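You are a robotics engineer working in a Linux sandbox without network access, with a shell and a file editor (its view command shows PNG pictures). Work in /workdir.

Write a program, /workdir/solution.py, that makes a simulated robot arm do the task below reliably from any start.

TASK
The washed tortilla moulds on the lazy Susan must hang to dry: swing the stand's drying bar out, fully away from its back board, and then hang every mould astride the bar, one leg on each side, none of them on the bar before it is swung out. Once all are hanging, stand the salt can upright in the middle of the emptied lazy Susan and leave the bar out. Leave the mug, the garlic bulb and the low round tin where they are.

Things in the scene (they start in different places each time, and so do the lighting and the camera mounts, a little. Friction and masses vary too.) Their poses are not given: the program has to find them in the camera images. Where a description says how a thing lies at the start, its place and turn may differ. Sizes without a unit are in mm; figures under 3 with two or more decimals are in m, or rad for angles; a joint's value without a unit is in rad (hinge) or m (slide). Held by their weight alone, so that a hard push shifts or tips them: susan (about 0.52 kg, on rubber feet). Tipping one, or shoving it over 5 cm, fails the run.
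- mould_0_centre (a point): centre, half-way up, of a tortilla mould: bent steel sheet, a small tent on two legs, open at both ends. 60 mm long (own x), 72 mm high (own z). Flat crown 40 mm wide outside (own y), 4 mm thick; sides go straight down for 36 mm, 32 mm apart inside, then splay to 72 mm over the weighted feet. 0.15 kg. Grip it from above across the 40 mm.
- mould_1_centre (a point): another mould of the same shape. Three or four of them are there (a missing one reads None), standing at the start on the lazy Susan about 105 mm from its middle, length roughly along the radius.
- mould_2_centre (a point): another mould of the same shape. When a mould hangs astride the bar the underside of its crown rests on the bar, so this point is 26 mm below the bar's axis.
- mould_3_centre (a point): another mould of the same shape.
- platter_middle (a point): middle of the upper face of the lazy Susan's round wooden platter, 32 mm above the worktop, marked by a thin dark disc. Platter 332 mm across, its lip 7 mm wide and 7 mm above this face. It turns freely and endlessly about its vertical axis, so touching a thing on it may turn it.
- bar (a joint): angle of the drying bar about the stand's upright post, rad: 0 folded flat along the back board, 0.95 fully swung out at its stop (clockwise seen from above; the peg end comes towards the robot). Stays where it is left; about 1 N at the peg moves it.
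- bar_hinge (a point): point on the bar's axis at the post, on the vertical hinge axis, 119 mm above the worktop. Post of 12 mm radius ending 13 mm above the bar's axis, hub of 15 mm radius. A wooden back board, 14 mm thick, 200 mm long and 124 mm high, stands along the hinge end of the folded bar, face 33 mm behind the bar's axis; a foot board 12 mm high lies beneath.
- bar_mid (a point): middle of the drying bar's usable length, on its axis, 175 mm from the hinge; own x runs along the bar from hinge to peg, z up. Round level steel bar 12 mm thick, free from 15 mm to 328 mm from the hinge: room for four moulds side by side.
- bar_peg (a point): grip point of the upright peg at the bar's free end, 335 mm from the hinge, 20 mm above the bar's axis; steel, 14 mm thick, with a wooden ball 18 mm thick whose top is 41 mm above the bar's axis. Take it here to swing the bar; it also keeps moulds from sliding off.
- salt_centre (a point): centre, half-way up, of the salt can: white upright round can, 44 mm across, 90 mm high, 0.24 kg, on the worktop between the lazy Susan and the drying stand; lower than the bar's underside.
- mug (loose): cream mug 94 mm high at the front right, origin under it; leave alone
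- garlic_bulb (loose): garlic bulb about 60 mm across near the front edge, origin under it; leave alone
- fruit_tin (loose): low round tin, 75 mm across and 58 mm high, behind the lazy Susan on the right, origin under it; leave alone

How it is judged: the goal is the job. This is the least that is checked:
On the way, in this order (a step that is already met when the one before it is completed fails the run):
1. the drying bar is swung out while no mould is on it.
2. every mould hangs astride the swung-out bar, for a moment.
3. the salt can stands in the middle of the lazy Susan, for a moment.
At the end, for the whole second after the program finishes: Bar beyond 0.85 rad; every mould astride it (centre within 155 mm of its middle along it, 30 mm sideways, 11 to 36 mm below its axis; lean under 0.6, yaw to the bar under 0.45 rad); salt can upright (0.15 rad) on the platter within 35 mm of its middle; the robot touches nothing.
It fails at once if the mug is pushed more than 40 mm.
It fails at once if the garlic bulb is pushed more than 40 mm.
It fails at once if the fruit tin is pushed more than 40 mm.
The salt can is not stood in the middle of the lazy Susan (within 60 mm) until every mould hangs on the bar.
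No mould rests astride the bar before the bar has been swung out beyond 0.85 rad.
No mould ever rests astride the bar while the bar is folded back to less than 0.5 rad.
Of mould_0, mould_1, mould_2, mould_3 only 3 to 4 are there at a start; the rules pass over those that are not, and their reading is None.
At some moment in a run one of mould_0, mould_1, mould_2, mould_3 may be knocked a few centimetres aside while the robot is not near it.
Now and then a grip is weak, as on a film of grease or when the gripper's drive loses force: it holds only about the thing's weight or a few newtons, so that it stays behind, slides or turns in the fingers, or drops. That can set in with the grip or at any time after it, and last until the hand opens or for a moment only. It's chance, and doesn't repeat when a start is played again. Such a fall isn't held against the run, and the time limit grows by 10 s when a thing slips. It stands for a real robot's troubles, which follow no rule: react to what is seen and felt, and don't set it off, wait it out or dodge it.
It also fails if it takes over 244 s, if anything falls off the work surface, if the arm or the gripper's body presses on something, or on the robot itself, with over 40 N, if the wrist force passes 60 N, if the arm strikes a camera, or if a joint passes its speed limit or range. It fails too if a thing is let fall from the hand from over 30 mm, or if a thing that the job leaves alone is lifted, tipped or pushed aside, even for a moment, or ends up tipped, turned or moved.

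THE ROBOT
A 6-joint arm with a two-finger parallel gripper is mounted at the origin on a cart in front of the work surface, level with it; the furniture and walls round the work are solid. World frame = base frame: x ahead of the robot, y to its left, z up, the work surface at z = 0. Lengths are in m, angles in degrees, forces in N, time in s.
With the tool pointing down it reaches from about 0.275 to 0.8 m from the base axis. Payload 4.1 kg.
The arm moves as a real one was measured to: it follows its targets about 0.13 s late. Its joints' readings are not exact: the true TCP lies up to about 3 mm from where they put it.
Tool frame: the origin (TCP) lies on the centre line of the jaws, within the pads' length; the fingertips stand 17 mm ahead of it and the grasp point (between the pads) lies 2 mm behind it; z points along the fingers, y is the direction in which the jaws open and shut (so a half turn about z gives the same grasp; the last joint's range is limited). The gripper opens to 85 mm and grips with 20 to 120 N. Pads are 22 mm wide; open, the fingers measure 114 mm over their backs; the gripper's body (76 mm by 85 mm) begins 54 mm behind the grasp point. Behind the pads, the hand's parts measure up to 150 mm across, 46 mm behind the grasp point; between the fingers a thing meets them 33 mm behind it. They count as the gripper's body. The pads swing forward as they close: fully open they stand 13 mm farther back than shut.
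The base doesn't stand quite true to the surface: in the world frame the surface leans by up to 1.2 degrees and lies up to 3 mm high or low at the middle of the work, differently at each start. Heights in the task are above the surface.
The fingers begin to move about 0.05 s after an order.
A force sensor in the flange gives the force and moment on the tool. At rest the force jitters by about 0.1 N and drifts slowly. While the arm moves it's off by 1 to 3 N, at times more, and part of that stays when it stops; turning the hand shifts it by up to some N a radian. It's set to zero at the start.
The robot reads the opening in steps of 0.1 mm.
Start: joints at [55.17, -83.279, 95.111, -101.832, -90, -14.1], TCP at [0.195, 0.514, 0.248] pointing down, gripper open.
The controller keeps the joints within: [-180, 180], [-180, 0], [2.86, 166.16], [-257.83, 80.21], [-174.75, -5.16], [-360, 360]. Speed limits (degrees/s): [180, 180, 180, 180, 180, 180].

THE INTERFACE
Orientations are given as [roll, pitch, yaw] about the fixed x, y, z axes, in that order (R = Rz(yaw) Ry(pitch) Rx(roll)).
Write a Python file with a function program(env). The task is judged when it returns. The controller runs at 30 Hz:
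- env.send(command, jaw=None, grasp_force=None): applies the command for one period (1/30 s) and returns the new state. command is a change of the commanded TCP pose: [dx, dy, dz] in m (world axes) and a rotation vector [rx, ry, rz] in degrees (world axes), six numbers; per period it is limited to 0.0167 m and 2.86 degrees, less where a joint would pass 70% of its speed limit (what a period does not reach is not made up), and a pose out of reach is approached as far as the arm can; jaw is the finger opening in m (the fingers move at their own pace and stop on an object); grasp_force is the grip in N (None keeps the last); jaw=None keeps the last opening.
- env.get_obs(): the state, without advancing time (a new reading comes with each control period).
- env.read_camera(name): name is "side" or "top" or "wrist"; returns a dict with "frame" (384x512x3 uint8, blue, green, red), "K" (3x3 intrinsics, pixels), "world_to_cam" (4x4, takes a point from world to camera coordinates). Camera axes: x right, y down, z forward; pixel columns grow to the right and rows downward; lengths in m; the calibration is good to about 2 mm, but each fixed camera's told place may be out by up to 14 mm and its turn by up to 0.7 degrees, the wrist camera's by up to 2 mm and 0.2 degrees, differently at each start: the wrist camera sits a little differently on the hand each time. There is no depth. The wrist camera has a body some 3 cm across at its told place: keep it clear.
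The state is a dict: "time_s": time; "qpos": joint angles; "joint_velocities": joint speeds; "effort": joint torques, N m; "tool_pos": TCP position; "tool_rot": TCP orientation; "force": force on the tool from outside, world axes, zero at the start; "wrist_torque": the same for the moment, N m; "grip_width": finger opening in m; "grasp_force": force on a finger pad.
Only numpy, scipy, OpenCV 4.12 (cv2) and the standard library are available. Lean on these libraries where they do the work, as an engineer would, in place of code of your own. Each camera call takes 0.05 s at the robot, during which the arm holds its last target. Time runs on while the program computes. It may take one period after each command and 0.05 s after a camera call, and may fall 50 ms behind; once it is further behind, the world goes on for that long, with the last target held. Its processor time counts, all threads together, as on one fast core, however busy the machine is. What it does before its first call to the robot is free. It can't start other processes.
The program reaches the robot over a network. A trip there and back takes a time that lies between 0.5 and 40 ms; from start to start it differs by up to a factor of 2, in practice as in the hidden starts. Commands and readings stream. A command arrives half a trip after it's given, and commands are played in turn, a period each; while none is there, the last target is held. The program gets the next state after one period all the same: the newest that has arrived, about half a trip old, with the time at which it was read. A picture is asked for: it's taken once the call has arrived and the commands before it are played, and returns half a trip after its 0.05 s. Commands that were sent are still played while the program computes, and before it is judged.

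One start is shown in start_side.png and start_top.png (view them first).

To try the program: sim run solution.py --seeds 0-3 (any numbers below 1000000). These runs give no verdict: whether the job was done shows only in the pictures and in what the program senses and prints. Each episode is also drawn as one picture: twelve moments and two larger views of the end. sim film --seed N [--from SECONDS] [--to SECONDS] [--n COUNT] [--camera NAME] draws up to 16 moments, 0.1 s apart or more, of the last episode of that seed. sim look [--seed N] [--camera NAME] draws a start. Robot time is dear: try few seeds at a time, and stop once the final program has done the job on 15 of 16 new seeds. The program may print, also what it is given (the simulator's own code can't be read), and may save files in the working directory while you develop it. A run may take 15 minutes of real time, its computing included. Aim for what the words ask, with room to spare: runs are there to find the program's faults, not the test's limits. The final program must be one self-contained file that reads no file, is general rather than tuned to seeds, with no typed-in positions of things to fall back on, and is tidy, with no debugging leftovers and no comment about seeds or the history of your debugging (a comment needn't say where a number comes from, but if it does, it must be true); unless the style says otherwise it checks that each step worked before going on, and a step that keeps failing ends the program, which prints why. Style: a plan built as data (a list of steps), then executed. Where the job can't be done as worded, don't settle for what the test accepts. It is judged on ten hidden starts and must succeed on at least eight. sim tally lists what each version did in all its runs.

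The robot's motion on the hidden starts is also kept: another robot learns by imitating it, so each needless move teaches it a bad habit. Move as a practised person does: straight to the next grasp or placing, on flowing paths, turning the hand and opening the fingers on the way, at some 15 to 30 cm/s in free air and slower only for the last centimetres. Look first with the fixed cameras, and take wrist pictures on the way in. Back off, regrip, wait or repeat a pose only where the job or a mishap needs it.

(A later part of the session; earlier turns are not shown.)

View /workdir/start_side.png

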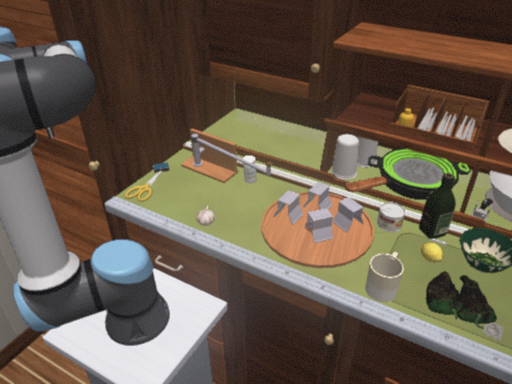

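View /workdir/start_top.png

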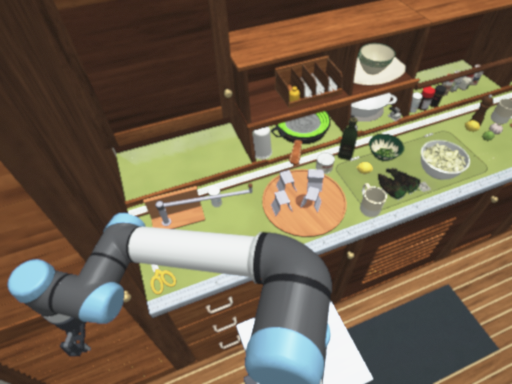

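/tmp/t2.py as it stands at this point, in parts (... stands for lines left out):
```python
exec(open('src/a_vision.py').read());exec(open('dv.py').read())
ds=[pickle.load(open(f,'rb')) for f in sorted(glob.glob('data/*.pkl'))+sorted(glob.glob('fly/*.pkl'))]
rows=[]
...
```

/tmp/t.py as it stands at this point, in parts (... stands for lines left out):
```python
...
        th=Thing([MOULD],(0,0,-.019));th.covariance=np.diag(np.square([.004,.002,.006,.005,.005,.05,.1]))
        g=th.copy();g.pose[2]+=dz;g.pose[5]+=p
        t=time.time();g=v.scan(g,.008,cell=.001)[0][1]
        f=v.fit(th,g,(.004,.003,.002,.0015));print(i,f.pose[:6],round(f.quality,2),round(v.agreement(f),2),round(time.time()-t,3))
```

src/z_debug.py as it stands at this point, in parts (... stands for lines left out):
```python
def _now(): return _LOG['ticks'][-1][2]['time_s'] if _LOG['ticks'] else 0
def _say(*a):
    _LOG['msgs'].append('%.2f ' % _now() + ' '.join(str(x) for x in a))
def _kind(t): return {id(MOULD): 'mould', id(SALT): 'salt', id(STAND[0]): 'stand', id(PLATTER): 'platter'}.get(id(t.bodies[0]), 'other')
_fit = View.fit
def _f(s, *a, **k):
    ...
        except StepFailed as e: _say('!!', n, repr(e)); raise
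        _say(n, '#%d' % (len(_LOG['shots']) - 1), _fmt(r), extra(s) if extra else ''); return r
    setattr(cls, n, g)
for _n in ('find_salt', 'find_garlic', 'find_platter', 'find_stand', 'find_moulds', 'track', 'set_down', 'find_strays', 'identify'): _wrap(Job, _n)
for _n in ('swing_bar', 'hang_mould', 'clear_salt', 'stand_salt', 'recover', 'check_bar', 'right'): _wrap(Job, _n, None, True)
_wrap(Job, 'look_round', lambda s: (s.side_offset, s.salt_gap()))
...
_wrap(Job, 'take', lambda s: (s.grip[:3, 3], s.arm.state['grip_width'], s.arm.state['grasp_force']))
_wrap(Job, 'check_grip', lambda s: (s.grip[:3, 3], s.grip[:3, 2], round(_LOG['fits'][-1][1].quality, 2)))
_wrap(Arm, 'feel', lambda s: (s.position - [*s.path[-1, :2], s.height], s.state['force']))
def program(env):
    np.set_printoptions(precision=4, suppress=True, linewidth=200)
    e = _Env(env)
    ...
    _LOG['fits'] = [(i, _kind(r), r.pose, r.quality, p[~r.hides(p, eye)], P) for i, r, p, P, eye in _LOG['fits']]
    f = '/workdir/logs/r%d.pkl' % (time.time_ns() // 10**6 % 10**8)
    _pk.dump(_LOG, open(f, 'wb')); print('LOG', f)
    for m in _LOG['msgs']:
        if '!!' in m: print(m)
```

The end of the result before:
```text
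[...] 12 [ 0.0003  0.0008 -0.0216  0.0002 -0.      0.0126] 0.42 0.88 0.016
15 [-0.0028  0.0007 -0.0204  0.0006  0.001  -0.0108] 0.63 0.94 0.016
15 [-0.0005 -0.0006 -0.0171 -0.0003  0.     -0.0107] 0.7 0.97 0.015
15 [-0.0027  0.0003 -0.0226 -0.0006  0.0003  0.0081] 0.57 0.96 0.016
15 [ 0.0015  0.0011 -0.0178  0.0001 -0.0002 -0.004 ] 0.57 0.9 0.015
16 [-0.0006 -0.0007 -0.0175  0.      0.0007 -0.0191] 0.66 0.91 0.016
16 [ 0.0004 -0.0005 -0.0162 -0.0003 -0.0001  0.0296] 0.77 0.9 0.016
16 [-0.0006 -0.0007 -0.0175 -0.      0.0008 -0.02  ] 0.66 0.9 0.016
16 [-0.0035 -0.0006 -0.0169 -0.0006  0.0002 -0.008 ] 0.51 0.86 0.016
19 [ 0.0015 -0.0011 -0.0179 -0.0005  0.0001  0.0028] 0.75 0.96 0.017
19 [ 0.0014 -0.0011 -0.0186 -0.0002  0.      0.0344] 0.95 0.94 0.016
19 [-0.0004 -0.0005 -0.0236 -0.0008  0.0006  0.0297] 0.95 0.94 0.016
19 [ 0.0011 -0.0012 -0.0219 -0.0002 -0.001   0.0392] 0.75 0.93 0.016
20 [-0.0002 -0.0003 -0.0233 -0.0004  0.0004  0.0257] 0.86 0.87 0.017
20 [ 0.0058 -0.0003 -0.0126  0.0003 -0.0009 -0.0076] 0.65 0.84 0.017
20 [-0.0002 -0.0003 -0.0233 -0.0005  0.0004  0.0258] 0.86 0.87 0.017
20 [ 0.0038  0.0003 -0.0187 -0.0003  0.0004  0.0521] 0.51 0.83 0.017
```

```bash
cd /workdir; python3 - <<'E'
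s=open('src/a_vision.py').read()
s=s.replace('''    def edges_near(self, pixels, normals, reach):
        """How far along its normal the likeliest edge lies from each pixel; inf for none."""
        steps = np.arange(-reach - 2, reach + 3)
        profile = self.sample(self.lab, pixels[:, None] + normals[:, None] * steps[:, None])
        contrast = np.linalg.norm(profile[:, 2:] - profile[:, :-2], axis=2)
''','''    def outward(self, thing, pose, pixels, normals):
        """For each edge pixel 1 or -1 if it is on the silhouette, with its normal pointing
        out of the thing or into it, and otherwise 0."""
        inside = np.zeros(self.clear.shape, np.uint8)
        for _, corners in thing.parts(pose):
            paint(inside, self.project(corners), 255)
        behind, ahead = self.sample(inside, np.array([pixels - 2 * normals, pixels + 2 * normals])) > 127
        return behind.astype(int) - ahead

    def edges_near(self, pixels, normals, reach, outward=None):
        """How far along its normal the likeliest edge lies from each pixel; inf for none.
        Given `outward`, only the end of the steel colour in that direction is an edge."""
        steps = np.arange(-reach - 2, reach + 3)
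        across = pixels[:, None] + normals[:, None] * steps[:, None]
        if outward is None:
            profile = self.sample(self.lab, across)
            contrast = np.linalg.norm(profile[:, 2:] - profile[:, :-2], axis=2)
        else:
            profile = self.sample(self.colours[STEEL], across) * outward[:, None]
            contrast = 30 * np.maximum(profile[:, :-2] - profile[:, 2:], 0)
''')
s=s.replace("reaches=(0.005, 0.003, 0.002), others=()):\n        \"\"\"Align","reaches=(0.005, 0.003, 0.002), silhouette=False):\n        \"\"\"Align")
s=s.replace('''            for hider, at in [(thing, pose)] + [(other, None) for other in others]:
                seen[seen] = ~hider.hides(points[seen], self.eye, at)
            if seen.sum() < 15:
                return result
            pixels, normals = pixels[seen], along[seen, ::-1] * [1, -1] / length[seen, None]
            span = int(np.clip(reach * np.median(length[seen]) / 0.001, 2, 25))
            offsets = self.edges_near(pixels, normals, span)
''','''            seen[seen] = ~thing.hides(points[seen], self.eye, pose)
            normals = along[:, ::-1] * [1, -1] / (length[:, None] + 1e-9)
            if silhouette:
                outward = self.outward(thing, pose, pixels, normals)
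                seen &= outward != 0
            if seen.sum() < 15:
                return result
            pixels, normals = pixels[seen], normals[seen]
            span = int(np.clip(reach * np.median(length[seen]) / 0.001, 2, 25))
            offsets = self.edges_near(pixels, normals, span, outward[seen] if silhouette else None)
''')
s=s.replace("tries=1, others=()):","tries=1):").replace("self.fit(guess, others=others)","self.fit(guess)")
s=s.replace("line((end, *profile[i]), (end, *profile[i + 1]), 0.008)","line((end, *profile[i]), (end, *profile[i + 1]), 0.006)").replace("line((end, -y, z), (end, y, z), 0.004)","line((end, -y, z), (end, y, z), 0.003)")
open('src/a_vision.py','w').write(s)
E
sh build.sh; sed -i 's/(.004,.003,.002,.0015))/(.007,.005,.003,.002),True)/; s/(0,.15))/(0,.15),(-.015,-.1))/' /tmp/t.py
OPENBLAS_NUM_THREADS=1 python3 /tmp/t.py
```

```text
7 [-0.002  -0.0004 -0.0179 -0.0002  0.0011  0.002 ] 0.84 0.96 0.022
7 [-0.002  -0.0004 -0.0179 -0.0002  0.0011  0.0015] 0.88 0.96 0.017
7 [-0.002  -0.0004 -0.0179 -0.0002  0.0011  0.0023] 0.84 0.96 0.016
7 [-0.002  -0.0004 -0.0179 -0.0002  0.0012  0.0016] 0.88 0.96 0.017
7 [-0.002  -0.0004 -0.0179 -0.0002  0.0012  0.0024] 0.84 0.96 0.016
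8 [-0.0014 -0.0005 -0.0173 -0.0001  0.0008  0.0102] 0.77 0.93 0.017
8 [-0.0014 -0.0005 -0.0173 -0.0001  0.0008  0.0098] 0.77 0.93 0.017
8 [-0.0014 -0.0005 -0.0174 -0.      0.0007  0.0095] 0.77 0.93 0.016
8 [-0.0014 -0.0005 -0.0173 -0.0001  0.0008  0.0103] 0.77 0.93 0.016
8 [-0.0014 -0.0005 -0.0173 -0.0001  0.0009  0.0108] 0.77 0.93 0.016
11 [-0.0014 -0.0004 -0.0192 -0.0004  0.0012 -0.0056] 0.84 0.95 0.016
11 [-0.0014 -0.0004 -0.0192 -0.0004  0.0011 -0.0056] 0.84 0.95 0.017
11 [-0.0019 -0.0008 -0.0234 -0.0012 -0.0002  0.0219] 0.73 0.95 0.017
11 [-0.0019 -0.0008 -0.0235 -0.0012 -0.0002  0.0208] 0.73 0.95 0.016
11 [-0.002  -0.0008 -0.0235 -0.0013 -0.0002  0.0221] 0.73 0.95 0.016
12 [-0.0009 -0.0005 -0.0188 -0.0001  0.0013 -0.0064] 0.87 0.94 0.015
12 [-0.0009 -0.0005 -0.0188 -0.0001  0.0013 -0.0065] 0.87 0.94 0.016
12 [-0.0009 -0.0005 -0.0188 -0.0001  0.0014 -0.0058] 0.88 0.94 0.016
12 [-0.0009 -0.0005 -0.0188 -0.0001  0.0013 -0.0058] 0.88 0.94 0.016
12 [-0.0009 -0.0005 -0.0188 -0.0001  0.0015 -0.0061] 0.88 0.94 0.016
15 [-0.0014 -0.0005 -0.0178 -0.0003  0.0015 -0.0036] 0.91 0.97 0.016
15 [-0.0014 -0.0005 -0.0178 -0.0003  0.0014 -0.0038] 0.97 0.97 0.016
15 [-0.0014 -0.0004 -0.0179 -0.0003  0.0015 -0.0038] 0.91 0.97 0.016
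15 [-0.0014 -0.0005 -0.0178 -0.0003  0.0015 -0.0037] 0.91 0.97 0.015
15 [-0.0014 -0.0005 -0.0179 -0.0003  0.0016 -0.0037] 0.88 0.97 0.015
16 [-0.0005 -0.0007 -0.0163 -0.0001  0.0008 -0.0064] 0.58 0.9 0.016
16 [-0.0005 -0.0007 -0.0163 -0.0001  0.0008 -0.007 ] 0.58 0.9 0.016
16 [-0.0005 -0.0007 -0.0163 -0.0001  0.0008 -0.0066] 0.58 0.9 0.016
16 [-0.0005 -0.0007 -0.0163 -0.0001  0.0008 -0.0073] 0.58 0.9 0.016
16 [-0.0005 -0.0007 -0.0162 -0.0001  0.0009 -0.0071] 0.58 0.9 0.016
19 [ 0.0012 -0.0011 -0.018   0.0005  0.0005 -0.005 ] 0.94 0.96 0.016
19 [ 0.0012 -0.0011 -0.0181  0.0003  0.0004 -0.0057] 0.94 0.96 0.016
19 [ 0.001  -0.0015 -0.0218 -0.0008 -0.0008  0.0201] 0.64 0.94 0.015
19 [ 0.001  -0.0015 -0.0218 -0.0008 -0.0008  0.0202] 0.64 0.94 0.015
19 [ 0.0012 -0.0011 -0.018   0.0005  0.0005 -0.0056] 0.94 0.96 0.016
20 [ 0.0002 -0.0014 -0.0228  0.0001 -0.0011  0.0083] 0.61 0.88 0.017
20 [ 0.0014 -0.001  -0.0178 -0.      0.0002  0.    ] 0.73 0.88 0.018
20 [ 0.0002 -0.0014 -0.0228  0.0001 -0.0011  0.0084] 0.61 0.88 0.021
20 [ 0.0002 -0.0014 -0.0228  0.0001 -0.0011  0.0084] 0.61 0.88 0.024
20 [ 0.0014 -0.001  -0.0177 -0.      0.0003  0.0002] 0.72 0.88 0.025
```

```bash
cd /workdir; python3 - <<'E'
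s=open('src/a_vision.py').read()
s=s.replace("""MOULD = mould_body()
SALT = salt_body()
""","""MOULD = mould_body()
SALT = salt_body()
# The ways they may come to rest after a fall: upright, propped on an edge, or lying.
MOULD_RESTS = [MOULD] + [mould_body(turn(axis, angle)) for axis, angle in
                         (("x", 0.45), ("y", 0.5), ("x", 1.79), ("y", np.pi / 2))]
SALT_RESTS = [SALT, salt_body(turn("y", np.pi / 2))]
""")
s=s.replace('''    def tops(self):''','''    @property
    def lean(self):
        return np.arccos(min(self.frame[2, 2], 1.0))

    def tops(self):''')
s=s.replace('''    def match(self, thing, radius, yaws=(0.0,), tries=1):''','''    def match(self, thing, radius, yaws=(0.0,), tries=1, **fitting):''').replace("self.fit(guess)\n","self.fit(guess, **fitting)\n")
open('src/a_vision.py','w').write(s)

s=open('src/b_arm.py').read()
s=s.replace("BUMP_FORCE = 32.0","GRIP_FORCE, TOUCH_FORCE, BUMP_FORCE = 20.0, 4.0, 30.0")
s=s.replace("grasp_force=40.0","grasp_force=GRIP_FORCE")
s=s.replace("""        lengths = np.maximum(np.linalg.norm(steps[:, :2], axis=1) / speed,
                             np.linalg.norm(steps[:, 3:], axis=1) / TURN_RATE)""","""        turn_rates = TURN_RATE * np.cos(path[1:, 4]) * np.cos(path[1:, 5])
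        lengths = np.maximum(np.linalg.norm(steps[:, :2], axis=1) / speed,
                             np.linalg.norm(steps[:, 3:], axis=1) / turn_rates)""")
s=s.replace("""        fall = np.clip(-gap - self.creep, CREEP * PERIOD, CLIMB * PERIOD) if self.creep else CLIMB * PERIOD
        z = self.lead[2] + np.clip(gap, -fall, CLIMB * PERIOD)""","""        fall = np.clip(CREEP + 12 * (-gap - self.creep), CREEP, CLIMB) if self.creep else CLIMB
        z = self.lead[2] + np.clip(gap, -fall * PERIOD, CLIMB * PERIOD)""")
s=s.replace("def feel(self, direction, creeping, force):","def feel(self, direction, creeping):").replace("@ direction > force","@ direction > TOUCH_FORCE")
s=s.replace("self.near(0.0005))","self.near(0.001))")
s=s.replace('''        self.trail.append(self.lead.copy())
        step =''','''        self.trail.append(self.lead.copy())
        self.still = self.still + 1 if np.array_equal(self.trail[0], self.lead) else 0
        if self.still == 15 and np.linalg.norm(self.force) < 2 * TOUCH_FORCE:
            self.sent = tool_pose(self.frame, self.sent[3])  # make up for what the controller cut short
        step =''').replace("        self.watch = None\n        self.last_tick","        self.watch = None\n        self.still = 0\n        self.last_tick")
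s=s.replace('''        start = np.linalg.norm(self.force)
        while not done():
            if np.linalg.norm(self.state["force"]) > max(BUMP_FORCE, start + 10):
                self.halt()''','''        while not done():
            force = self.state["force"]
            if np.linalg.norm(force) > BUMP_FORCE and self.state["time_s"] > self.halted + 0.4:
                self.halt(0.003 * force / np.linalg.norm(force))''')
s=s.replace("        self.lead[:3] += give\n","        self.lead[:3] += give\n        self.halted = self.state[\"time_s\"]\n").replace("        self.still = 0\n","        self.still, self.halted = 0, -1.0\n")
s=s.replace('''        box((0.06, 0.094), (-0.002, 0.03), (-0.142, -0.108))]''','''        box((0.06, 0.094), (-0.002, 0.03), (-0.142, -0.108))]''')
open('src/b_arm.py','w').write(s)
E
cat > src/c_job.py <<'E'


# --------------------------------------------------------------------- scene
GOOD = 0.55  # the quality from which a match is believed
HALF_TURN, FULL_TURN = np.arange(12) * np.pi / 12, np.arange(24) * np.pi / 12
HANGING_DROP = MOULD_HEIGHT / 2 - SHEET - BAR_RADIUS  # of a mould's centre below the bar's axis
SLOTS = (0.066, 0.138, 0.210, 0.282)  # places along the bar, from the hinge
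UPSIDE_DOWN = transform(turn("x", np.pi), (0, 0, 0))


class Scene:
    """What is known of the things on the worktop, and the ways of looking at them."""

    def __init__(self, env, arm):
        self.env, self.arm = env, arm
        shot = env.read_camera("wrist")
        self.tool_to_camera = shot["world_to_cam"] @ arm.frame
        self.tool_to_pixels = shot["K"] @ self.tool_to_camera[:3]
        self.picture_shape = shot["frame"].shape[:2]
        self.camera_shift = {"side": np.zeros(3), "top": np.zeros(3)}
        self.stand = self.platter = self.salt = self.garlic = None
        self.loose = []  # moulds still to be hung
        self.hung = []  # how far from the hinge the others hang

    # ---- pictures
    @functools.lru_cache
    def finger_mask(self, opening):
        covered = np.zeros(self.picture_shape, np.uint8)
        covered[-4:] = 1
        for corners in finger_parts(opening):
            paint(covered, self.wrist_pixels(corners), 1)
        return 1 - cv2.dilate(covered, np.ones((5, 5), np.uint8)).astype(np.float32)

    def wrist_pixels(self, points):
        """Where points given in the tool frame are in the wrist picture."""
        image = points @ self.tool_to_pixels[:, :3].T + self.tool_to_pixels[:, 3]
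        return (image[:, :2] / np.maximum(image[:, 2:], 0.02)).astype(np.float32)

    def in_sight(self, points):
        """The share of the points that the wrist camera would see now."""
        pixels = self.wrist_pixels(moved(np.linalg.inv(self.arm.frame), points))
        mask = self.finger_mask(round(self.arm.state["grip_width"], 3))
        return cv2.remap(mask, pixels[None], None, cv2.INTER_NEAREST).mean()

    def view(self, camera="wrist"):
        shot = self.env.read_camera(camera)
        opening = self.env.get_obs()["grip_width"]
        self.arm.tick()
        if camera != "wrist":
            shot["world_to_cam"] = shot["world_to_cam"] @ transform(np.eye(3), -self.camera_shift[camera])
        view = View(shot, self.arm.breathe)
        if camera == "wrist":
            view.clear = self.finger_mask(round(opening, 3)).copy()
        return view

    def view_on_the_way(self, points, within):
        """A wrist picture, as soon as the hand is near the end of its path and sees the points."""
        arm = self.arm
        arm.until(lambda: distance(arm.position, arm.path[-1]) < within
                  and self.in_sight(points) > 0.85 or arm.near(0.02))
        return self.view()

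    # ---- finding things in a fixed camera's picture
    def find(self, finder, view, name):
        """Apply the finder to the view, and failing that to the top camera's."""
        thing = finder(view) or finder(self.view("top"))
        if thing is None:
            raise StepFailed(f"the {name} is not to be seen")
        return thing

    def find_stand(self, view):
        seeds = [Thing(STAND[:1], (x, y + 0.05, BAR_HEIGHT), -np.pi / 2)
                 for x, y, _ in view.blobs(WOOD, 0.02, 0.012) if x > 0.45 and y > 0.0]
        guesses = [view.scan(seed, 0.1, cell=0.006)[0] for seed in seeds]
        for _, guess in sorted(guesses, key=lambda scored: -scored[0]):
            guess = view.scan(guess, 0.02, np.arange(-0.24, 0.25, 0.08), cell=0.003)[0][1]
            guess.bodies = STAND
            guess = view.scan(guess, 0.004, swings=np.arange(-0.04, 0.3, 0.04), cell=0.003)[0][1]
            stand = view.fit(guess, reaches=(0.008, 0.005, 0.003))
            if stand.quality > 0.7:
                return Thing(STAND, (*stand.position[:2], BAR_HEIGHT), stand.yaw, stand.pose[6])
        return None

    def find_platter(self, view):
        seeds = [p for p in view.blobs(WOOD, 0.03, PLATTER_TOP)
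                 if p[1] < self.stand.position[1] - 0.2 and p[0] < 0.66]
        for seed in ([np.mean(seeds, axis=0)] if seeds else []) + seeds:
            guess = view.scan(Thing([PLATTER], seed), 0.15, cell=0.006)[0][1]
            platter = view.fit(view.scan(guess, 0.02, cell=0.003)[0][1], reaches=(0.01, 0.005, 0.003))
            if platter.quality > 0.5:
                return Thing([PLATTER], (*platter.position[:2], PLATTER_TOP))
        return None

    def beside_platter(self, points):
        return [p for p in points if p[0] > 0.33 and p[1] > self.platter.position[1]
                and distance(p, self.platter.position) > PLATTER_RADIUS
                and distance(p, self.stand.position) > 0.05]

    def find_salt(self, view):
        seeds = self.beside_platter(view.blobs(STEEL, 0.028, SALT_HEIGHT / 2))
        salt = best([view.match(Thing([SALT], seed), 0.03) for seed in seeds], GOOD)
        return salt and Thing([SALT], (*salt.position[:2], SALT_HEIGHT / 2))

    def find_garlic(self, view):
        seeds = [p for p in self.beside_platter(view.blobs(NOT_GREEN, 0.03, 0.022)) if p[0] < 0.5]
        guesses = [view.scan(Thing([GARLIC], seed), 0.015)[0] for seed in seeds]
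        return max(guesses, key=lambda scored: scored[0], default=(0, None))[1]

    def find_moulds(self, view):
        """The moulds standing on the platter that are not masked in the view; masks them."""
        found, tried = [], []
        middle = self.platter.position
        while True:
            seeds = [p for p in view.blobs(STEEL, 0.02, middle[2] + MOULD_HEIGHT / 2)
                     if distance(p, middle) < PLATTER_RADIUS
                     and all(distance(p, other) > 0.015 for other in tried)]
            if not seeds:
                return found
            tried.append(min(seeds, key=lambda p: distance(p, view.eye)))
            mould = view.match(Thing([MOULD], tried[-1]), 0.04, HALF_TURN, tries=3)
            if (mould.quality > GOOD and view.shows(mould) > 0.4
                    and distance(mould.position, middle) < PLATTER_RADIUS - 0.015):
                view.mask(mould.parts())
                found.append(mould)

    def find_stray(self, view, rests, near=None):
        """A thing in one of these resting poses, none of those known, wherever it has got to."""
        for thing in self.things():
            if thing is not self.platter and thing is not self.stand:
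                view.mask(thing.parts())
        seeds = view.blobs(STEEL, 0.022, 0.05)
        if near is not None:
            seeds = sorted(seeds, key=lambda p: distance(p, near))[:4]
        matches = []
        for seed in seeds:
            for body in rests:
                for height in self.resting_heights(seed, body):
                    guess = Thing([body], view.locate(view.project(seed), height))
                    guess.loosen(height=0.008, lean=0.12)
                    matches.append(view.match(guess, 0.045, HALF_TURN if body is rests[0] else FULL_TURN,
                                              tries=3, reaches=(0.008, 0.006, 0.004, 0.003, 0.002)))
                    matches[-1].quality *= min(view.shows(matches[-1]) / 0.6, 1.0)
                    if matches[-1].quality > 0.78:
                        return matches[-1]
        return best(matches, 0.45)

    def resting_heights(self, point, body):
        """The heights at which the body's centre may be near this point."""
        out = distance(point, self.platter.position) - PLATTER_RADIUS
        along, across, _ = moved(np.linalg.inv(self.bar_frame()), point)
        heights = []
        if out < 0.03:
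            heights.append(self.platter.position[2] + body.depth)
        if out > -0.05:
            heights.append(self.platter.position[2] - PLATTER_TOP + body.depth)
        if body is MOULD and abs(across) < 0.07 and along < PEG_REACH + 0.05:
            heights.append(self.stand.position[2] - HANGING_DROP)
        return heights

    # ---- following things in the wrist camera's pictures
    def track(self, view, thing, radius=0.02, lean=0.005):
        """The thing as seen near where it was, or None."""
        guess = thing.copy()
        guess.loosen(height=0.002, lean=lean)
        seen = view.match(guess, radius)
        return seen if seen.quality > GOOD and view.shows(seen) > 0.4 else None

    def track_stand(self, view, radius=0.0):
        """Refine the stand's pose; returns whether the picture showed it."""
        for mould in self.hung_moulds():
            view.mask(mould.parts(), 3)
        self.stand.loosen(shift=0.0007, height=0.0007, yaw=0.001, lean=0.001, swing=0.003)
        guess = self.stand
        for reach in ((radius, 0.015) if radius else ()):
            guess = view.scan(guess, reach, cell=0.003)[0][1]
        seen = view.fit(self.stand, guess, (0.008, 0.005, 0.003, 0.002))
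        if seen.quality > GOOD:
            self.stand = seen
        return seen.quality > GOOD

    def track_bar(self, view):
        """As track_stand, allowing for the bar having been pushed back some way."""
        if self.track_stand(view):
            return True
        stand = self.stand.copy()
        stand.loosen(swing=0.1)
        guess = view.scan(stand, 0.003, swings=np.arange(-0.5, 0.05, 0.025), cell=0.003)[0][1]
        seen = view.fit(stand, guess, (0.008, 0.005, 0.003, 0.002))
        if seen.quality > 0.7:
            self.stand = seen
        return seen.quality > 0.7

    def track_platter(self, view):
        seen = view.fit(view.scan(self.platter, 0.04, cell=0.005)[0][1], reaches=(0.008, 0.005, 0.003))
        if seen.quality > 0.4:
            self.platter.pose[:2] = seen.position[:2]

    def track_moulds(self, view, but=None):
        """Bring the list of loose moulds up to date."""
        kept, unseen = [], []
        for mould in self.loose:
            share = view.shows(mould)
            seen = mould if mould is but else self.track(view, mould) if share > 0.45 else None
            if seen:
                view.mask(seen.parts())
                kept.append(seen)
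            elif share < 0.8 or mould.bodies[0] is not MOULD:
                unseen.append(mould)
        kept += self.find_moulds(view)
        self.loose = kept + [mould for mould in unseen
                             if all(distance(mould.position, k.position) > 0.06 for k in kept)]

    def track_load(self, view, body, grip):
        """The frame, in the tool's, of an upright thing in the fingers, or None; masks it."""
        view = view.within(view.camera @ self.tool_to_camera @ UPSIDE_DOWN)
        frame = UPSIDE_DOWN @ grip
        load = Thing([body], frame[:3, 3])
        load.pose[3:6] = Rotation.from_matrix(frame[:3, :3]).as_euler("zxy")
        load.covariance = np.diag(np.square([0.004, 0.002, 0.008, 0.005, 0.005, 0.06, 0.1]))
        matches = []
        for slide in (-0.003, 0.008, 0.016, 0.026):
            guess = load.copy()
            guess.pose[2] -= slide
            guess = view.scan(guess, 0.008, cell=0.001)[0][1]
            matches.append(view.fit(load, guess, (0.007, 0.005, 0.003, 0.002), silhouette=True))
            if matches[-1].quality > 0.75:
                break
        seen = best(matches, 0.45)
        view.mask((seen or load).parts(), 3)
        return seen and UPSIDE_DOWN @ seen.frame

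    # ---- geometry
    def bar_frame(self, swing=None):
        """Origin at the hinge, x along the bar."""
        pose = self.stand.pose if swing is None else np.r_[self.stand.pose[:6], swing]
        _, rotation, origin = self.stand.placed(pose)[1]
        return transform(rotation, origin)

    def bar_direction(self):
        return self.stand.yaw - self.stand.pose[6]

    def hanging_mould(self, along):
        centre = moved(self.bar_frame(), np.array([along, 0, -HANGING_DROP]))
        return Thing([MOULD], centre, self.bar_direction())

    def hung_moulds(self):
        return [self.hanging_mould(along) for along in self.hung]

    def place_on_bar(self, mould):
        """How far from the hinge the mould hangs, or None if it does not."""
        frame = np.linalg.inv(self.bar_frame()) @ mould.frame
        along, across, up = frame[:3, 3]
        hangs = (0.03 < along < PEG_REACH and abs(across) < 0.02 and abs(up + HANGING_DROP) < 0.011
                 and frame[2, 2] > np.cos(0.5) and abs(frame[0, 0]) > np.cos(0.35))
        return along if hangs else None

    def salt_gap(self):
        """The room between the salt can and moulds hanging on the swung-out bar."""
        along, across, _ = moved(np.linalg.inv(self.bar_frame(BAR_STOP)), self.salt.position)
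        beyond = max(along - SLOTS[-1] - MOULD_LENGTH / 2, 0.0)
        return np.hypot(beyond, max(abs(across) - MOULD_SPAN / 2, 0.0)) - SALT_RADIUS

    def things(self):
        things = [self.stand, self.platter, self.salt, self.garlic, *self.loose, *self.hung_moulds()]
        return [thing for thing in things if thing is not None]

    def obstacles(self, but=None):
        return np.vstack([thing.tops() for thing in self.things() if thing is not but])


def best(matches, least):
    """The match of the highest quality, if that is high enough."""
    return max((m for m in matches if m.quality > least), key=lambda m: m.quality, default=None)


# ----------------------------------------------------------------------- job
MOULD_OPENING, SALT_OPENING, PEG_OPENING, FULL_OPENING = 0.062, 0.066, 0.046, 0.085
GRIP_DEPTH = 0.017  # of the TCP below the top of what is gripped
LOOK_HEIGHT = 0.20
TIPPED = 0.75  # the lean from which a thing has to be stood up before it is used
MOST_TILT = np.radians(60)
DOWN = np.array([0.0, 0.0, -1.0])


class Job:
    """The steps of the job, and the checks that they are done."""

    def __init__(self, env):
        self.arm = Arm(env)
        self.scene = Scene(env, self.arm)
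        self.held, self.grip = None, None  # the body in the hand, and its frame in the tool's
        self.lost = None  # the resting poses of a thing to be looked for, and where it last was
        self.surveyed = False
        self.expected_moulds = 3
        self.stop_direction = None
        self.bar_pushed = False
        self.all_found = False
        self.salt_placed = False

    # ---- moving
    def is_clear(self, pose):
        """Whether camera and wrist keep away from the furniture and the robot's own base."""
        frame = tool_frame(pose)
        camera = (frame @ np.linalg.inv(self.scene.tool_to_camera))[:2, 3]
        wrist = moved(frame, np.array([0, 0, -0.27]))[:2]
        return (np.all(camera < FURNITURE - 0.035) and np.all(wrist < FURNITURE - 0.075)
                and np.linalg.norm(wrist) > 0.28)

    def easiest(self, frames):
        """Of these tool frames, the clear one that takes the least turning, as a pose."""
        yaw = self.arm.lead[3]
        poses = [tool_pose(frame, np.clip(yaw, -1.2, 2.4)) for frame in frames]
        return min(poses, key=lambda pose: (not self.is_clear(pose), abs(pose[3] - yaw)))

    def has_room(self, grasps, thing, opening, margin):
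        heights = safe_heights(grasps, hand_parts(opening), self.scene.obstacles(thing), margin)
        return heights < np.array(grasps)[:, 2] - 0.003

    def travel(self, goal, at_least=0.0, creep=0.0):
        """Set off for a pose: up, over whatever is in the way, and down."""
        arm = self.arm
        path = polyline(arm.lead, goal)
        parts = hand_parts(arm.state["grip_width"] if self.held else arm.opening)
        if self.held:
            parts.append(moved(self.grip, self.held.corners))
        floors = safe_heights(path, parts, self.scene.obstacles(), 0.014)
        if self.held:
            floors = np.maximum(floors, goal[2])
            floors[0] = max(floors[0], self.taken_at * (distance(arm.lead, goal) > 0.05))
        floors = np.maximum(floors + HEADROOM, at_least * (distance(path, goal) > 0.02))
        arm.follow(path, floors, SALT_PACE if self.held in SALT_RESTS else CRUISE, creep)

    def hover(self, goal, at_least=0.0):
        """Set off for a pose, but stay above what is there until told to go down."""
        self.travel(goal, at_least)
        self.arm.height = max(self.arm.floors[-1], goal[2] + HEADROOM)

    # ---- handling
    def take(self, thing, grasp, width):
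        """Close the fingers on the thing at the end of the path, and watch the grip from then on."""
        arm, scene = self.arm, self.scene
        rests = SALT_RESTS if thing is scene.salt else MOULD_RESTS
        arm.until(lambda: arm.near(0.004))
        if thing is scene.salt:
            scene.salt = None
        else:
            scene.loose.remove(thing)
        self.lost = rests, thing.position
        arm.opening = 0.0
        widths = collections.deque([FULL_OPENING], 3)

        def closed():
            widths.append(arm.state["grip_width"])
            return np.ptp(widths) < 0.0006 and widths[-1] < width + 0.008

        arm.until(closed, 1.5)
        if widths[-1] < width - 0.006:
            raise StepFailed("the fingers missed their hold")
        self.held, self.lost, self.taken_at = rests[0], None, grasp[2]
        self.grip = np.linalg.inv(tool_frame(grasp)) @ thing.frame
        self.grip[1, 3] = 0.0

        def watch():
            if arm.state["grip_width"] < width - 0.008:
                self.lost = rests, (arm.frame @ self.grip)[:3, 3]
                arm.watch = self.held = None
                raise StepFailed("the load slipped from the fingers")

        arm.watch = watch

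    def check_grip(self, view):
        """Allow for the load having slid or turned in the fingers. Returns how far off its
        height may still be."""
        seen = self.scene.track_load(view, self.held, self.grip)
        if seen is None:
            return 0.012
        if abs(seen[2, 3] - self.grip[2, 3]) > 0.004 or abs(seen[0, 2] - self.grip[0, 2]) > 0.07:
            self.grip = seen
            return 0.005
        self.grip[0, 3] = seen[0, 3]
        return 0.002

    def placing(self, thing, spins=(0, np.pi)):
        """The tool pose that puts the load where this thing is, spun any of these ways."""
        return self.easiest([thing.frame @ transform(turn("z", spin), (0, 0, 0)) @ np.linalg.inv(self.grip)
                             for spin in spins])

    def set_down(self, goal, slack, opening):
        """Lower the load, feel for its support within `slack` of the goal, and let go.
        Returns the load's centre."""
        arm = self.arm
        self.travel(goal - [0, 0, slack, 0, 0, 0], creep=2 * slack)
        arm.feel(DOWN, lambda: arm.position[2] < goal[2] + slack + 0.008
                 and distance(arm.position, goal) < 0.005)
        centre = (arm.frame @ self.grip)[:3, 3]
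        self.lost = SALT_RESTS if self.held is SALT else MOULD_RESTS, centre
        self.let_go(opening)
        return centre

    def let_go(self, opening):
        arm = self.arm
        free = min(arm.state["grip_width"] + 0.008, opening - 0.002)
        arm.watch, arm.opening, self.held = None, opening, None
        arm.until(lambda: arm.state["grip_width"] > free, 2.0)

    # ---- looking round
    def look_round(self):
        """Find everything with the side camera, and check with the wrist's on the way in."""
        arm, scene = self.arm, self.scene
        view = scene.view("side")
        scene.stand = scene.find(scene.find_stand, view, "drying stand")
        lookout = np.r_[scene.stand.position[:2] - (0.15, 0.11), 0.29, arm.lead[3:]]

        def head_for(goal):
            corner = [np.r_[CUPBOARD_TURN, arm.lead[2:]]] if arm.lead[1] > CUPBOARD_TURN[1] else []
            arm.follow(polyline(arm.lead, *corner, *goal))
            arm.height = lookout[2]

        head_for([lookout, self.peg_pose(scene.stand.pose[6])])
        scene.platter = scene.find(scene.find_platter, view, "lazy Susan")
        scene.salt = scene.find(scene.find_salt, view, "salt can")
        if scene.salt_gap() < 0.02:
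            head_for([np.r_[scene.salt.position[:2], lookout[2:]]])
        view.mask(scene.salt.parts())
        scene.garlic = scene.find_garlic(view)
        scene.loose = [Thing([MOULD], m.position, m.yaw) for m in scene.find_moulds(view)]
        self.expected_moulds = np.clip(len(scene.loose), 3, 4)

        arm.until(lambda: arm.position[0] > lookout[0] - 0.09 or arm.near(0.03))
        landmark = np.array([0.1, 0.0, 0.0])
        believed = moved(scene.bar_frame(), landmark)
        if scene.track_stand(scene.view(), 0.06):
            shift = (moved(scene.bar_frame(), landmark) - believed) * [1, 1, 0]
            scene.camera_shift["side"] += shift
            for thing in scene.things()[1:]:
                thing.pose[:3] += shift
        if scene.salt_gap() < 0.02:
            arm.opening = SALT_OPENING
            self.hover(self.salt_grasp(), LOOK_HEIGHT + 0.03)
            arm.height = LOOK_HEIGHT + 0.03
            view = scene.view_on_the_way(scene.salt.tops(), 0.15)
            scene.salt = scene.track(view, scene.salt, 0.04) or scene.salt
            scene.track_stand(view)
        self.surveyed = True

    def look_at(self, point):
        """A wrist picture from above the point, with the point clear of the fingers."""
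        arm = self.arm
        yaws = [arm.lead[3] + spin for spin in (0, 0.8, -0.8, 1.6, -1.6, np.pi)]
        goal = self.easiest([tool_frame(np.r_[point[:2] - 0.025 * heading(yaw)[:2], 0.23, yaw, 0, 0])
                             for yaw in yaws])
        self.travel(goal, goal[2])
        arm.until(lambda: arm.near(0.01))
        return self.scene.view()

    def search(self, rests, point=None):
        """Look for a thing near the point, then wherever the fixed cameras see one."""
        scene = self.scene
        for camera in (None, "side", "top"):
            if camera:
                stray = scene.find_stray(scene.view(camera), rests)
                point = stray and stray.position
            if point is not None:
                view = self.look_at(point)
                scene.track_bar(view)
                stray = scene.find_stray(view, rests, point)
                if stray and view.shows(stray) < 0.75:
                    stray = scene.find_stray(self.look_at(stray.position), rests, stray.position)
                if stray:
                    return stray
        return None

    def note(self, thing):
        """Enter a thing that has been found."""
        scene = self.scene
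        if thing.bodies[0] in SALT_RESTS:
            scene.salt = thing
        elif scene.place_on_bar(thing):
            scene.hung.append(scene.place_on_bar(thing))
        else:
            scene.loose.append(thing)
        self.lost = None

    def recover(self):
        """After a failure: get clear, and find again what has been lost."""
        arm = self.arm
        if not self.held:
            arm.opening = max(arm.opening, MOULD_OPENING)
        arm.rise_to(LOOK_HEIGHT + 0.02)
        if self.lost:
            thing = self.search(*self.lost)
            if thing is None:
                raise StepFailed("what was lost cannot be found")
            self.note(thing)
        else:
            arm.until(lambda: arm.near(0.02))

    # ---- the bar
    def peg_pose(self, swing):
        """The ball between the pads, the jaws across the bar, the camera towards the hinge."""
        ball = np.array([PEG_REACH, 0, PEG_TOP - BAR_HEIGHT - BALL_RADIUS])
        yaw = wrap(self.scene.stand.yaw - swing + np.pi)
        return np.r_[moved(self.scene.bar_frame(swing), ball) + 0.003 * DOWN, yaw, 0, 0]

    def swing_bar(self):
        arm, scene = self.arm, self.scene
        arm.opening = PEG_OPENING
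        self.hover(self.peg_pose(scene.stand.pose[6]), 0.25)
        view = scene.view_on_the_way(moved(scene.bar_frame(), np.array([[PEG_REACH - 0.03, 0, 0]])), 0.08)
        if not (scene.track_bar(view) or scene.track_stand(view, 0.05)):
            raise StepFailed("the peg is not where it was seen")
        start = scene.stand.pose[6]
        self.travel(self.peg_pose(start))
        if view.shows(scene.salt) > 0.8:
            scene.salt = scene.track(view, scene.salt) or scene.salt
        arm.until(lambda: arm.near(0.012))
        # The pads only cage the ball, so that it can slide along them and nothing is strained.
        arm.opening = 2 * BALL_RADIUS + 0.003
        arm.until(lambda: arm.state["grip_width"] < arm.opening + 0.006 and arm.near(0.004), 2.0)
        slow = max(BAR_STOP - 0.02, start)
        swings = np.r_[np.linspace(start, slow, 30), np.linspace(slow, BAR_STOP + 0.06, 5)[1:]]
        arm.follow(np.array([self.peg_pose(swing) for swing in swings]),
                   speed=np.where(swings[1:] > slow, CREEP, 0.2))
        push = -scene.bar_frame(BAR_STOP)[:3, 1]
        stopped = arm.feel(push, lambda: (arm.position - self.peg_pose(slow)[:3]) @ push > -0.008)
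        outward = arm.position - scene.stand.position
        scene.stand.pose[6] = wrap(scene.stand.yaw - np.arctan2(outward[1], outward[0]))
        scene.stand.loosen(swing=0.01)
        self.let_go(MOULD_OPENING)
        view = scene.view()
        self.head_on()
        if not (scene.track_bar(view) and scene.stand.pose[6] > BAR_STOP - (0.05 if stopped else 0.0)):
            raise StepFailed("the bar has not reached its stop")
        self.stop_direction = scene.bar_direction()

    def bar_is_out(self):
        return self.stop_direction is not None and self.scene.bar_direction() < self.stop_direction + 0.03

    # ---- the moulds
    def head_on(self):
        """Set off for the next thing to be picked up."""
        if self.scene.loose:
            self.hover(self.mould_grasp(self.next_mould()), LOOK_HEIGHT)
        elif self.scene.salt.lean < TIPPED:
            self.arm.opening = SALT_OPENING
            self.hover(self.salt_grasp(), LOOK_HEIGHT - 0.02)
        else:
            self.arm.rise_to(LOOK_HEIGHT)

    def mould_grasp(self, mould):
        """Across the crown, from above or, if the mould is propped on something, at its lean."""
        frame = mould.frame
        if not 0.1 < mould.lean < TIPPED:
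            frame = transform(turn("z", np.arctan2(frame[1, 0], frame[0, 0])), mould.position)
        grip = (0, 0, MOULD_HEIGHT / 2 - GRIP_DEPTH)
        return self.easiest([frame @ transform(turn("z", spin), grip) @ UPSIDE_DOWN for spin in (0, np.pi)])

    def next_mould(self):
        """The loose mould that is quickest to reach, of those standing with room for the fingers."""
        def cost(mould):
            grasp, lead = self.mould_grasp(mould), self.arm.lead
            effort = distance(grasp, lead) / CRUISE + 0.3 * abs(grasp[3] - lead[3])
            return mould.lean > TIPPED, not self.has_room([grasp], mould, MOULD_OPENING, 0.003)[0], effort
        return min(self.scene.loose, key=cost)

    def pick_mould(self, mould):
        arm, scene = self.arm, self.scene
        arm.opening = FULL_OPENING if mould.lean > 0.2 else MOULD_OPENING
        self.hover(self.mould_grasp(mould), LOOK_HEIGHT)
        view = scene.view_on_the_way(mould.tops(), 0.13)
        seen = scene.track(view, mould, 0.03)
        if seen:
            scene.loose[scene.loose.index(mould)] = seen
            self.travel(self.mould_grasp(seen))
            scene.track_moulds(view, but=seen)
        else:
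            scene.loose.remove(mould)
            known = list(scene.loose)
            scene.track_moulds(view)
            seen = min(scene.loose, key=lambda m: distance(m.position, mould.position), default=None)
            if seen is None or seen in known or distance(seen.position, mould.position) > 0.08:
                stray = self.search(MOULD_RESTS, mould.position)
                if stray:
                    self.note(stray)
                raise StepFailed("the mould is not where it was seen")
        grasp = self.mould_grasp(seen)
        if not self.has_room([grasp], seen, arm.opening, 0.003)[0]:
            arm.opening -= 0.012
        if distance(grasp, arm.path[-1]) > 1e-6 or arm.height > grasp[2] + 1e-6:
            self.travel(grasp)
        if seen.lean < 0.1:
            seen.pose[4:6] = 0.0
            if not scene.hung and distance(seen.position, scene.platter.position) < 0.12:
                scene.platter.pose[2] = seen.position[2] - MOULD_HEIGHT / 2
                scene.track_platter(view)
        self.take(seen, grasp, MOULD_WIDTH)

    def free_slot(self):
        """The next place on the bar, from the hinge outwards."""
        scene = self.scene
        free = [s for s in SLOTS if all(abs(s - taken) > 0.036 for taken in scene.hung)]
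        if not free:
            raise StepFailed("there is no room left on the bar")
        if len(free) > len(scene.loose) + 1:
            others = [thing.position for thing in (scene.salt, scene.garlic) if thing]
            free.remove(min(free, key=lambda s: distance(others, scene.hanging_mould(s).position).min()))
        pitch = MOULD_LENGTH + 0.007
        low = max([taken + pitch for taken in scene.hung if taken < free[0]], default=0.0)
        high = min([taken - pitch for taken in scene.hung if taken > free[0]], default=SLOTS[-1] + 0.008)
        return scene.hanging_mould((low + high) / 2 if low > high else np.clip(free[0], low, high))

    def hang_mould(self):
        arm, scene = self.arm, self.scene
        if not self.held:
            if not scene.loose:
                return self.look_for_more()
            mould = self.next_mould()
            if mould.lean > TIPPED:
                return self.stand_up(mould)
            self.pick_mould(mould)
        self.hover(self.placing(self.free_slot()))
        arm.until(lambda: distance(arm.position, arm.path[-1]) < 0.11)
        view = scene.view()
        slack = self.check_grip(view)
        scene.track_bar(view)
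        centre = self.set_down(self.placing(self.free_slot()), slack, MOULD_OPENING)

        view = scene.view()
        guess = Thing([MOULD], centre, scene.bar_direction())
        guess.loosen(lean=0.05)
        scene.hung.append(moved(np.linalg.inv(scene.bar_frame()), centre)[0])
        self.head_on()
        scene.hung.pop()
        seen = view.match(guess, 0.01, reaches=(0.007, 0.005, 0.003, 0.002), silhouette=True)
        if seen.quality < 0.35 or not scene.place_on_bar(seen):
            raise StepFailed("the mould does not hang where it was put")
        self.note(seen)
        scene.track_bar(view)
        return None

    def look_for_more(self):
        """Make sure that no mould has been overlooked or has left the platter."""
        scene = self.scene
        scene.loose = [Thing([MOULD], m.position, m.yaw) for m in scene.find_moulds(scene.view("side"))]
        if not scene.loose and len(scene.hung) < self.expected_moulds:
            stray = self.search(MOULD_RESTS)
            if stray:
                return self.note(stray)
            if len(scene.hung) < 3:
                raise StepFailed("a mould is missing")
        self.all_found = not scene.loose or len(scene.hung) == 4
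        return None

    def stand_up(self, thing):
        """Take a lying thing by its upper end and stand it in the middle of the platter."""
        arm, scene = self.arm, self.scene
        is_salt = thing is scene.salt
        up = thing.frame[:3, 2]
        width = 2 * SALT_RADIUS if is_salt else (
            MOULD_LENGTH if abs(thing.frame[2, 0]) < 0.7 else MOULD_WIDTH)
        point = thing.position + 0.023 * up - 0.005 * DOWN
        arm.opening = min(width + 0.024, FULL_OPENING)
        towards_top = np.arctan2(up[1], up[0])
        grasps = [self.easiest([tool_frame(np.r_[point, towards_top + spin, tilt * np.cos(spin), 0])])
                  for tilt in np.radians([42, 30, 15, 0]) for spin in (0, np.pi)]
        usable = self.has_room(grasps, thing, arm.opening, 0.003) & [self.is_clear(g) for g in grasps]
        grasp = grasps[np.argmax(usable) if usable.any() else -1]
        self.travel(grasp)
        self.take(thing, grasp, width)
        # The wrist ends up leaning to the robot's right, where nothing tall stands.
        middle = scene.platter.position
        leftward = np.arctan2(middle[1], middle[0]) + np.pi / 2
        sign = np.cos(grasp[3] - towards_top).round()
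        pitch = np.clip(grasp[4] - sign * thing.lean, -MOST_TILT, MOST_TILT)
        goal = self.easiest([tool_frame(np.r_[0, 0, 0, leftward + (np.pi if sign < 0 else 0), pitch, 0])])
        corners = moved(tool_frame(goal) @ self.grip, self.held.corners)
        goal[:3] = middle - np.r_[corners.mean(axis=0)[:2], corners[:, 2].min()]
        self.set_down(goal, 0.006, min(width + 0.024, FULL_OPENING))
        self.recover()

    # ---- the salt can
    def salt_grasp(self):
        """The grasp with room for the hand that takes the least turning."""
        salt = self.scene.salt
        spins = sorted(np.arange(-12, 13) * np.pi / 12, key=abs)
        for margin in (0.012, 0.006, 0.002, -0.02):
            for depth in (GRIP_DEPTH + 0.005, GRIP_DEPTH - 0.005):
                point = salt.position - (SALT_HEIGHT / 2 - depth) * DOWN
                grasps = [np.r_[point, self.arm.lead[3] + spin, 0, 0] for spin in spins]
                for grasp, room in zip(grasps, self.has_room(grasps, salt, SALT_OPENING, margin)):
                    if room and self.is_clear(grasp):
                        return grasp
                self.arm.breathe()
        raise StepFailed("there is no room for the hand at the salt can")

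    def move_salt(self, spot):
        """Stand the salt can on the given point."""
        arm, scene = self.arm, self.scene
        if not self.held:
            arm.opening = SALT_OPENING
            grasp = self.salt_grasp()
            self.hover(grasp, LOOK_HEIGHT - 0.02)
            seen = scene.track(scene.view_on_the_way(scene.salt.tops(), 0.10), scene.salt, 0.04)
            if not seen:
                self.lost, scene.salt = (SALT_RESTS, scene.salt.position), None
                raise StepFailed("the salt can is not where it was seen")
            grasp[:3] += seen.position - scene.salt.position
            scene.salt = Thing([SALT], seen.position, grasp[3])
            self.travel(grasp)
            self.take(scene.salt, grasp, 2 * SALT_RADIUS)
        standing = Thing([SALT], spot - SALT_HEIGHT / 2 * DOWN, arm.lead[3])
        self.hover(self.placing(standing))
        arm.until(lambda: distance(arm.position, arm.path[-1]) < 0.07 and arm.position[2] > self.taken_at + 0.01)
        slack = self.check_grip(scene.view()) + 0.002
        standing.pose[:3] = self.set_down(self.placing(standing), slack, SALT_OPENING)
        arm.rise_to(arm.position[2] + 0.08)
        arm.until(lambda: arm.position[2] > standing.position[2] + 0.07)
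        seen = scene.track(scene.view(), standing)
        if not seen:
            raise StepFailed("the salt can does not stand where it was put")
        self.note(seen)

    def clear_salt(self):
        """Stand the salt can on the nearest free spot on its way to the lazy Susan."""
        scene = self.scene
        height = scene.salt.position[2] - SALT_HEIGHT / 2 if scene.salt else 0.0
        spots = box(np.arange(0.37, 0.65, 0.01), np.arange(-0.1, 0.25, 0.01), (height,))
        along, across, _ = moved(np.linalg.inv(scene.bar_frame()), spots).T
        room = [moved(np.linalg.inv(scene.bar_frame(BAR_STOP)), spots)[:, 1] - 0.10,
                np.hypot(np.maximum(along - PEG_REACH, 0), across) - 0.085,
                distance(spots, scene.platter.position) - PLATTER_RADIUS - 0.05]
        if scene.garlic:
            room.append(distance(spots, scene.garlic.position) - 0.10)
        start = scene.salt.position if scene.salt else self.arm.position
        cost = distance(spots, start) + 0.5 * distance(spots, scene.platter.position)
        self.move_salt(spots[np.argmin(cost - 10 * np.minimum(np.min(room, axis=0), 0))])

    def salt_is_clear(self):
        salt = self.scene.salt
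        return salt is not None and (self.scene.salt_gap() > 0.006 or salt.lean > TIPPED)

    def stand_salt(self):
        salt = self.scene.salt
        if salt and salt.lean > TIPPED:
            self.stand_up(salt)
        else:
            self.move_salt(self.scene.platter.position.copy())

    def salt_is_in_middle(self):
        salt = self.scene.salt
        return (salt is not None and salt.lean < 0.15
                and distance(salt.position, self.scene.platter.position) < 0.02)

    def withdraw(self):
        self.arm.until(lambda: self.arm.near(0.003))


# ---------------------------------------------------------------------- plan
Step = collections.namedtuple("Step", "name action done attempts")

PLAN = [
    Step("look round", Job.look_round, lambda job: job.surveyed, 3),
    Step("move the salt can out of the bar's way", Job.clear_salt, Job.salt_is_clear, 5),
    Step("swing the bar out", Job.swing_bar, Job.bar_is_out, 4),
    Step("hang the moulds", Job.hang_mould, lambda job: job.all_found, 16),
    Step("swing the bar out again", Job.swing_bar, Job.bar_is_out, 3),
    Step("stand the salt can in the middle", Job.stand_salt, Job.salt_is_in_middle, 6),
    Step("withdraw", Job.withdraw, lambda job: job.arm.near(0.003), 2),
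]


def execute(job, step):
    """Repeat the step's action until its check holds. Returns why it could not be done, if so."""
    failure = None
    for _ in range(step.attempts):
        try:
            if failure:
                job.recover()
                failure = None
            if step.done(job):
                return None
            step.action(job)
        except StepFailed as error:
            print(f"{job.arm.state['time_s']:.1f} s, {step.name}: {error}")
            failure = error
    return None if not failure and step.done(job) else failure or "it took too many attempts"


def program(env):
    job = Job(env)
    for step in PLAN:
        failure = execute(job, step)
        if failure:
            print(f"Stopped: could not {step.name}, because {failure}.")
            return
    print(f"Done: {len(job.scene.hung)} moulds hang on the bar and the salt can stands in the middle.")
E
python3 - <<'E'
s=open('/workdir/src/b_arm.py').read()
s=s.replace("CAMERA_LIMIT = np.array([0.745, 0.375])  # x of the shelves and y of the cupboard, less a margin","FURNITURE = np.array([0.78, 0.41])  # x of the shelves and y of the cupboard")
s=s.replace("TURN_RATE =","SALT_PACE = 0.20\nTURN_RATE =",1)
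open('/workdir/src/b_arm.py','w').write(s)
s=open('/workdir/src/a_vision.py').read()
s=s.replace("        self.rest = rest\n","        self.rest = rest\n        self.corners = np.vstack([corners for _, corners in parts])\n")
open('/workdir/src/a_vision.py','w').write(s)
s=open('/workdir/src/c_job.py').read()
s=s.replace("        self.bar_pushed = False\n","").replace("        self.salt_placed = False\n","        self.taken_at = 0.0\n")
open('/workdir/src/c_job.py','w').write(s)
s=open('/workdir/src/z_debug.py').read()
i=s.index("for _n in ('find_salt'");j=s.index("def program(env)")
s=s[:i]+'''for _n in ('find_salt', 'find_garlic', 'find_platter', 'find_stand', 'find_moulds', 'track', 'find_stray'): _wrap(Scene, _n)
for _n in ('set_down','check_grip'): _wrap(Job, _n)
for _n in ('swing_bar', 'clear_salt', 'stand_salt', 'recover', 'stand_up', 'look_for_more', 'search'): _wrap(Job, _n, None, True)
_wrap(Job, 'hang_mould', lambda s: (np.array(s.scene.hung), _fmt(s.scene.loose)), True)
_wrap(Job, 'look_round', lambda s: (s.scene.camera_shift['side'], s.scene.salt_gap()))
_wrap(Scene, 'track_stand', lambda s: _fmt(s.stand))
_wrap(Scene, 'track_platter', lambda s: _fmt(s.platter))
_wrap(Scene, 'track_load', lambda s: (round(_LOG['fits'][-1][1].pose[5], 3), round(_LOG['fits'][-1][1].quality, 2)))
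_wrap(Job, 'take', lambda s: (s.grip[:3, 3], s.arm.state['grip_width'], s.arm.state['grasp_force']))
_wrap(Arm, 'feel', lambda s: (s.position, s.state['force']))
_note = Job.note
def _nt(s, t): _say('note', _fmt(t), 'lean %.2f' % t.lean, np.linalg.inv(s.scene.bar_frame())[:3] @ t.frame[:, 3]); _note(s, t)
Job.note = _nt
'''+s[j:]
s=s.replace("""    for m in _LOG['msgs']:
        if '!!' in m: print(m)
""","").replace("{id(MOULD): 'mould', id(SALT): 'salt',","{**{id(b): 'mould%d' % i for i, b in enumerate(MOULD_RESTS)}, id(SALT): 'salt', id(SALT_RESTS[1]): 'salt1',")
open('/workdir/src/z_debug.py','w').write(s)
E
sh build.sh; time sim run dev.py --seeds 0-3
```

```text
seed 0: ran (34.83 s, 0.07 s of it while the program computed)
  peaks (forces smoothed over 0.04 s; joint_speed as a share of its limit): {'wrist_N': 16.95, 'joint_speed': 0.28}
  printed:
    Done: 3 moulds hang on the bar and the salt can stands in the middle.
    LOG /workdir/logs/r20085318.pkl
seed 1: ran (33.54 s, 0.21 s of it while the program computed)
  peaks (forces smoothed over 0.04 s; joint_speed as a share of its limit): {'wrist_N': 20.28, 'joint_speed': 0.3}
  printed:
    Done: 3 moulds hang on the bar and the salt can stands in the middle.
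    LOG /workdir/logs/r20081338.pkl
seed 2: ran (45.18 s, 0.11 s of it while the program computed)
  peaks (forces smoothed over 0.04 s; joint_speed as a share of its limit): {'wrist_N': 20.06, 'joint_speed': 0.39}
  printed:
    7.6 s, swing the bar out: the bar has not reached its stop
    Done: 4 moulds hang on the bar and the salt can stands in the middle.
    LOG /workdir/logs/r20101883.pkl
seed 3: ran (37.35 s, 0.12 s of it while the program computed)
  peaks (forces smoothed over 0.04 s; joint_speed as a share of its limit): {'wrist_N': 49.76, 'joint_speed': 0.57}
  printed:
    Done: 4 moulds hang on the bar and the salt can stands in the middle.
    LOG /workdir/logs/r20090702.pkl
seed 0 drawn, picture: /workdir/pics/film_46_0.png
seed 1 drawn, picture: /workdir/pics/film_46_1.png
seed 2 drawn, picture: /workdir/pics/film_46_2.png
seed 3 drawn, picture: /workdir/pics/film_46_3.png
4 run

real	1m39.701s
user	0m0.040s
sys	0m0.000s
```

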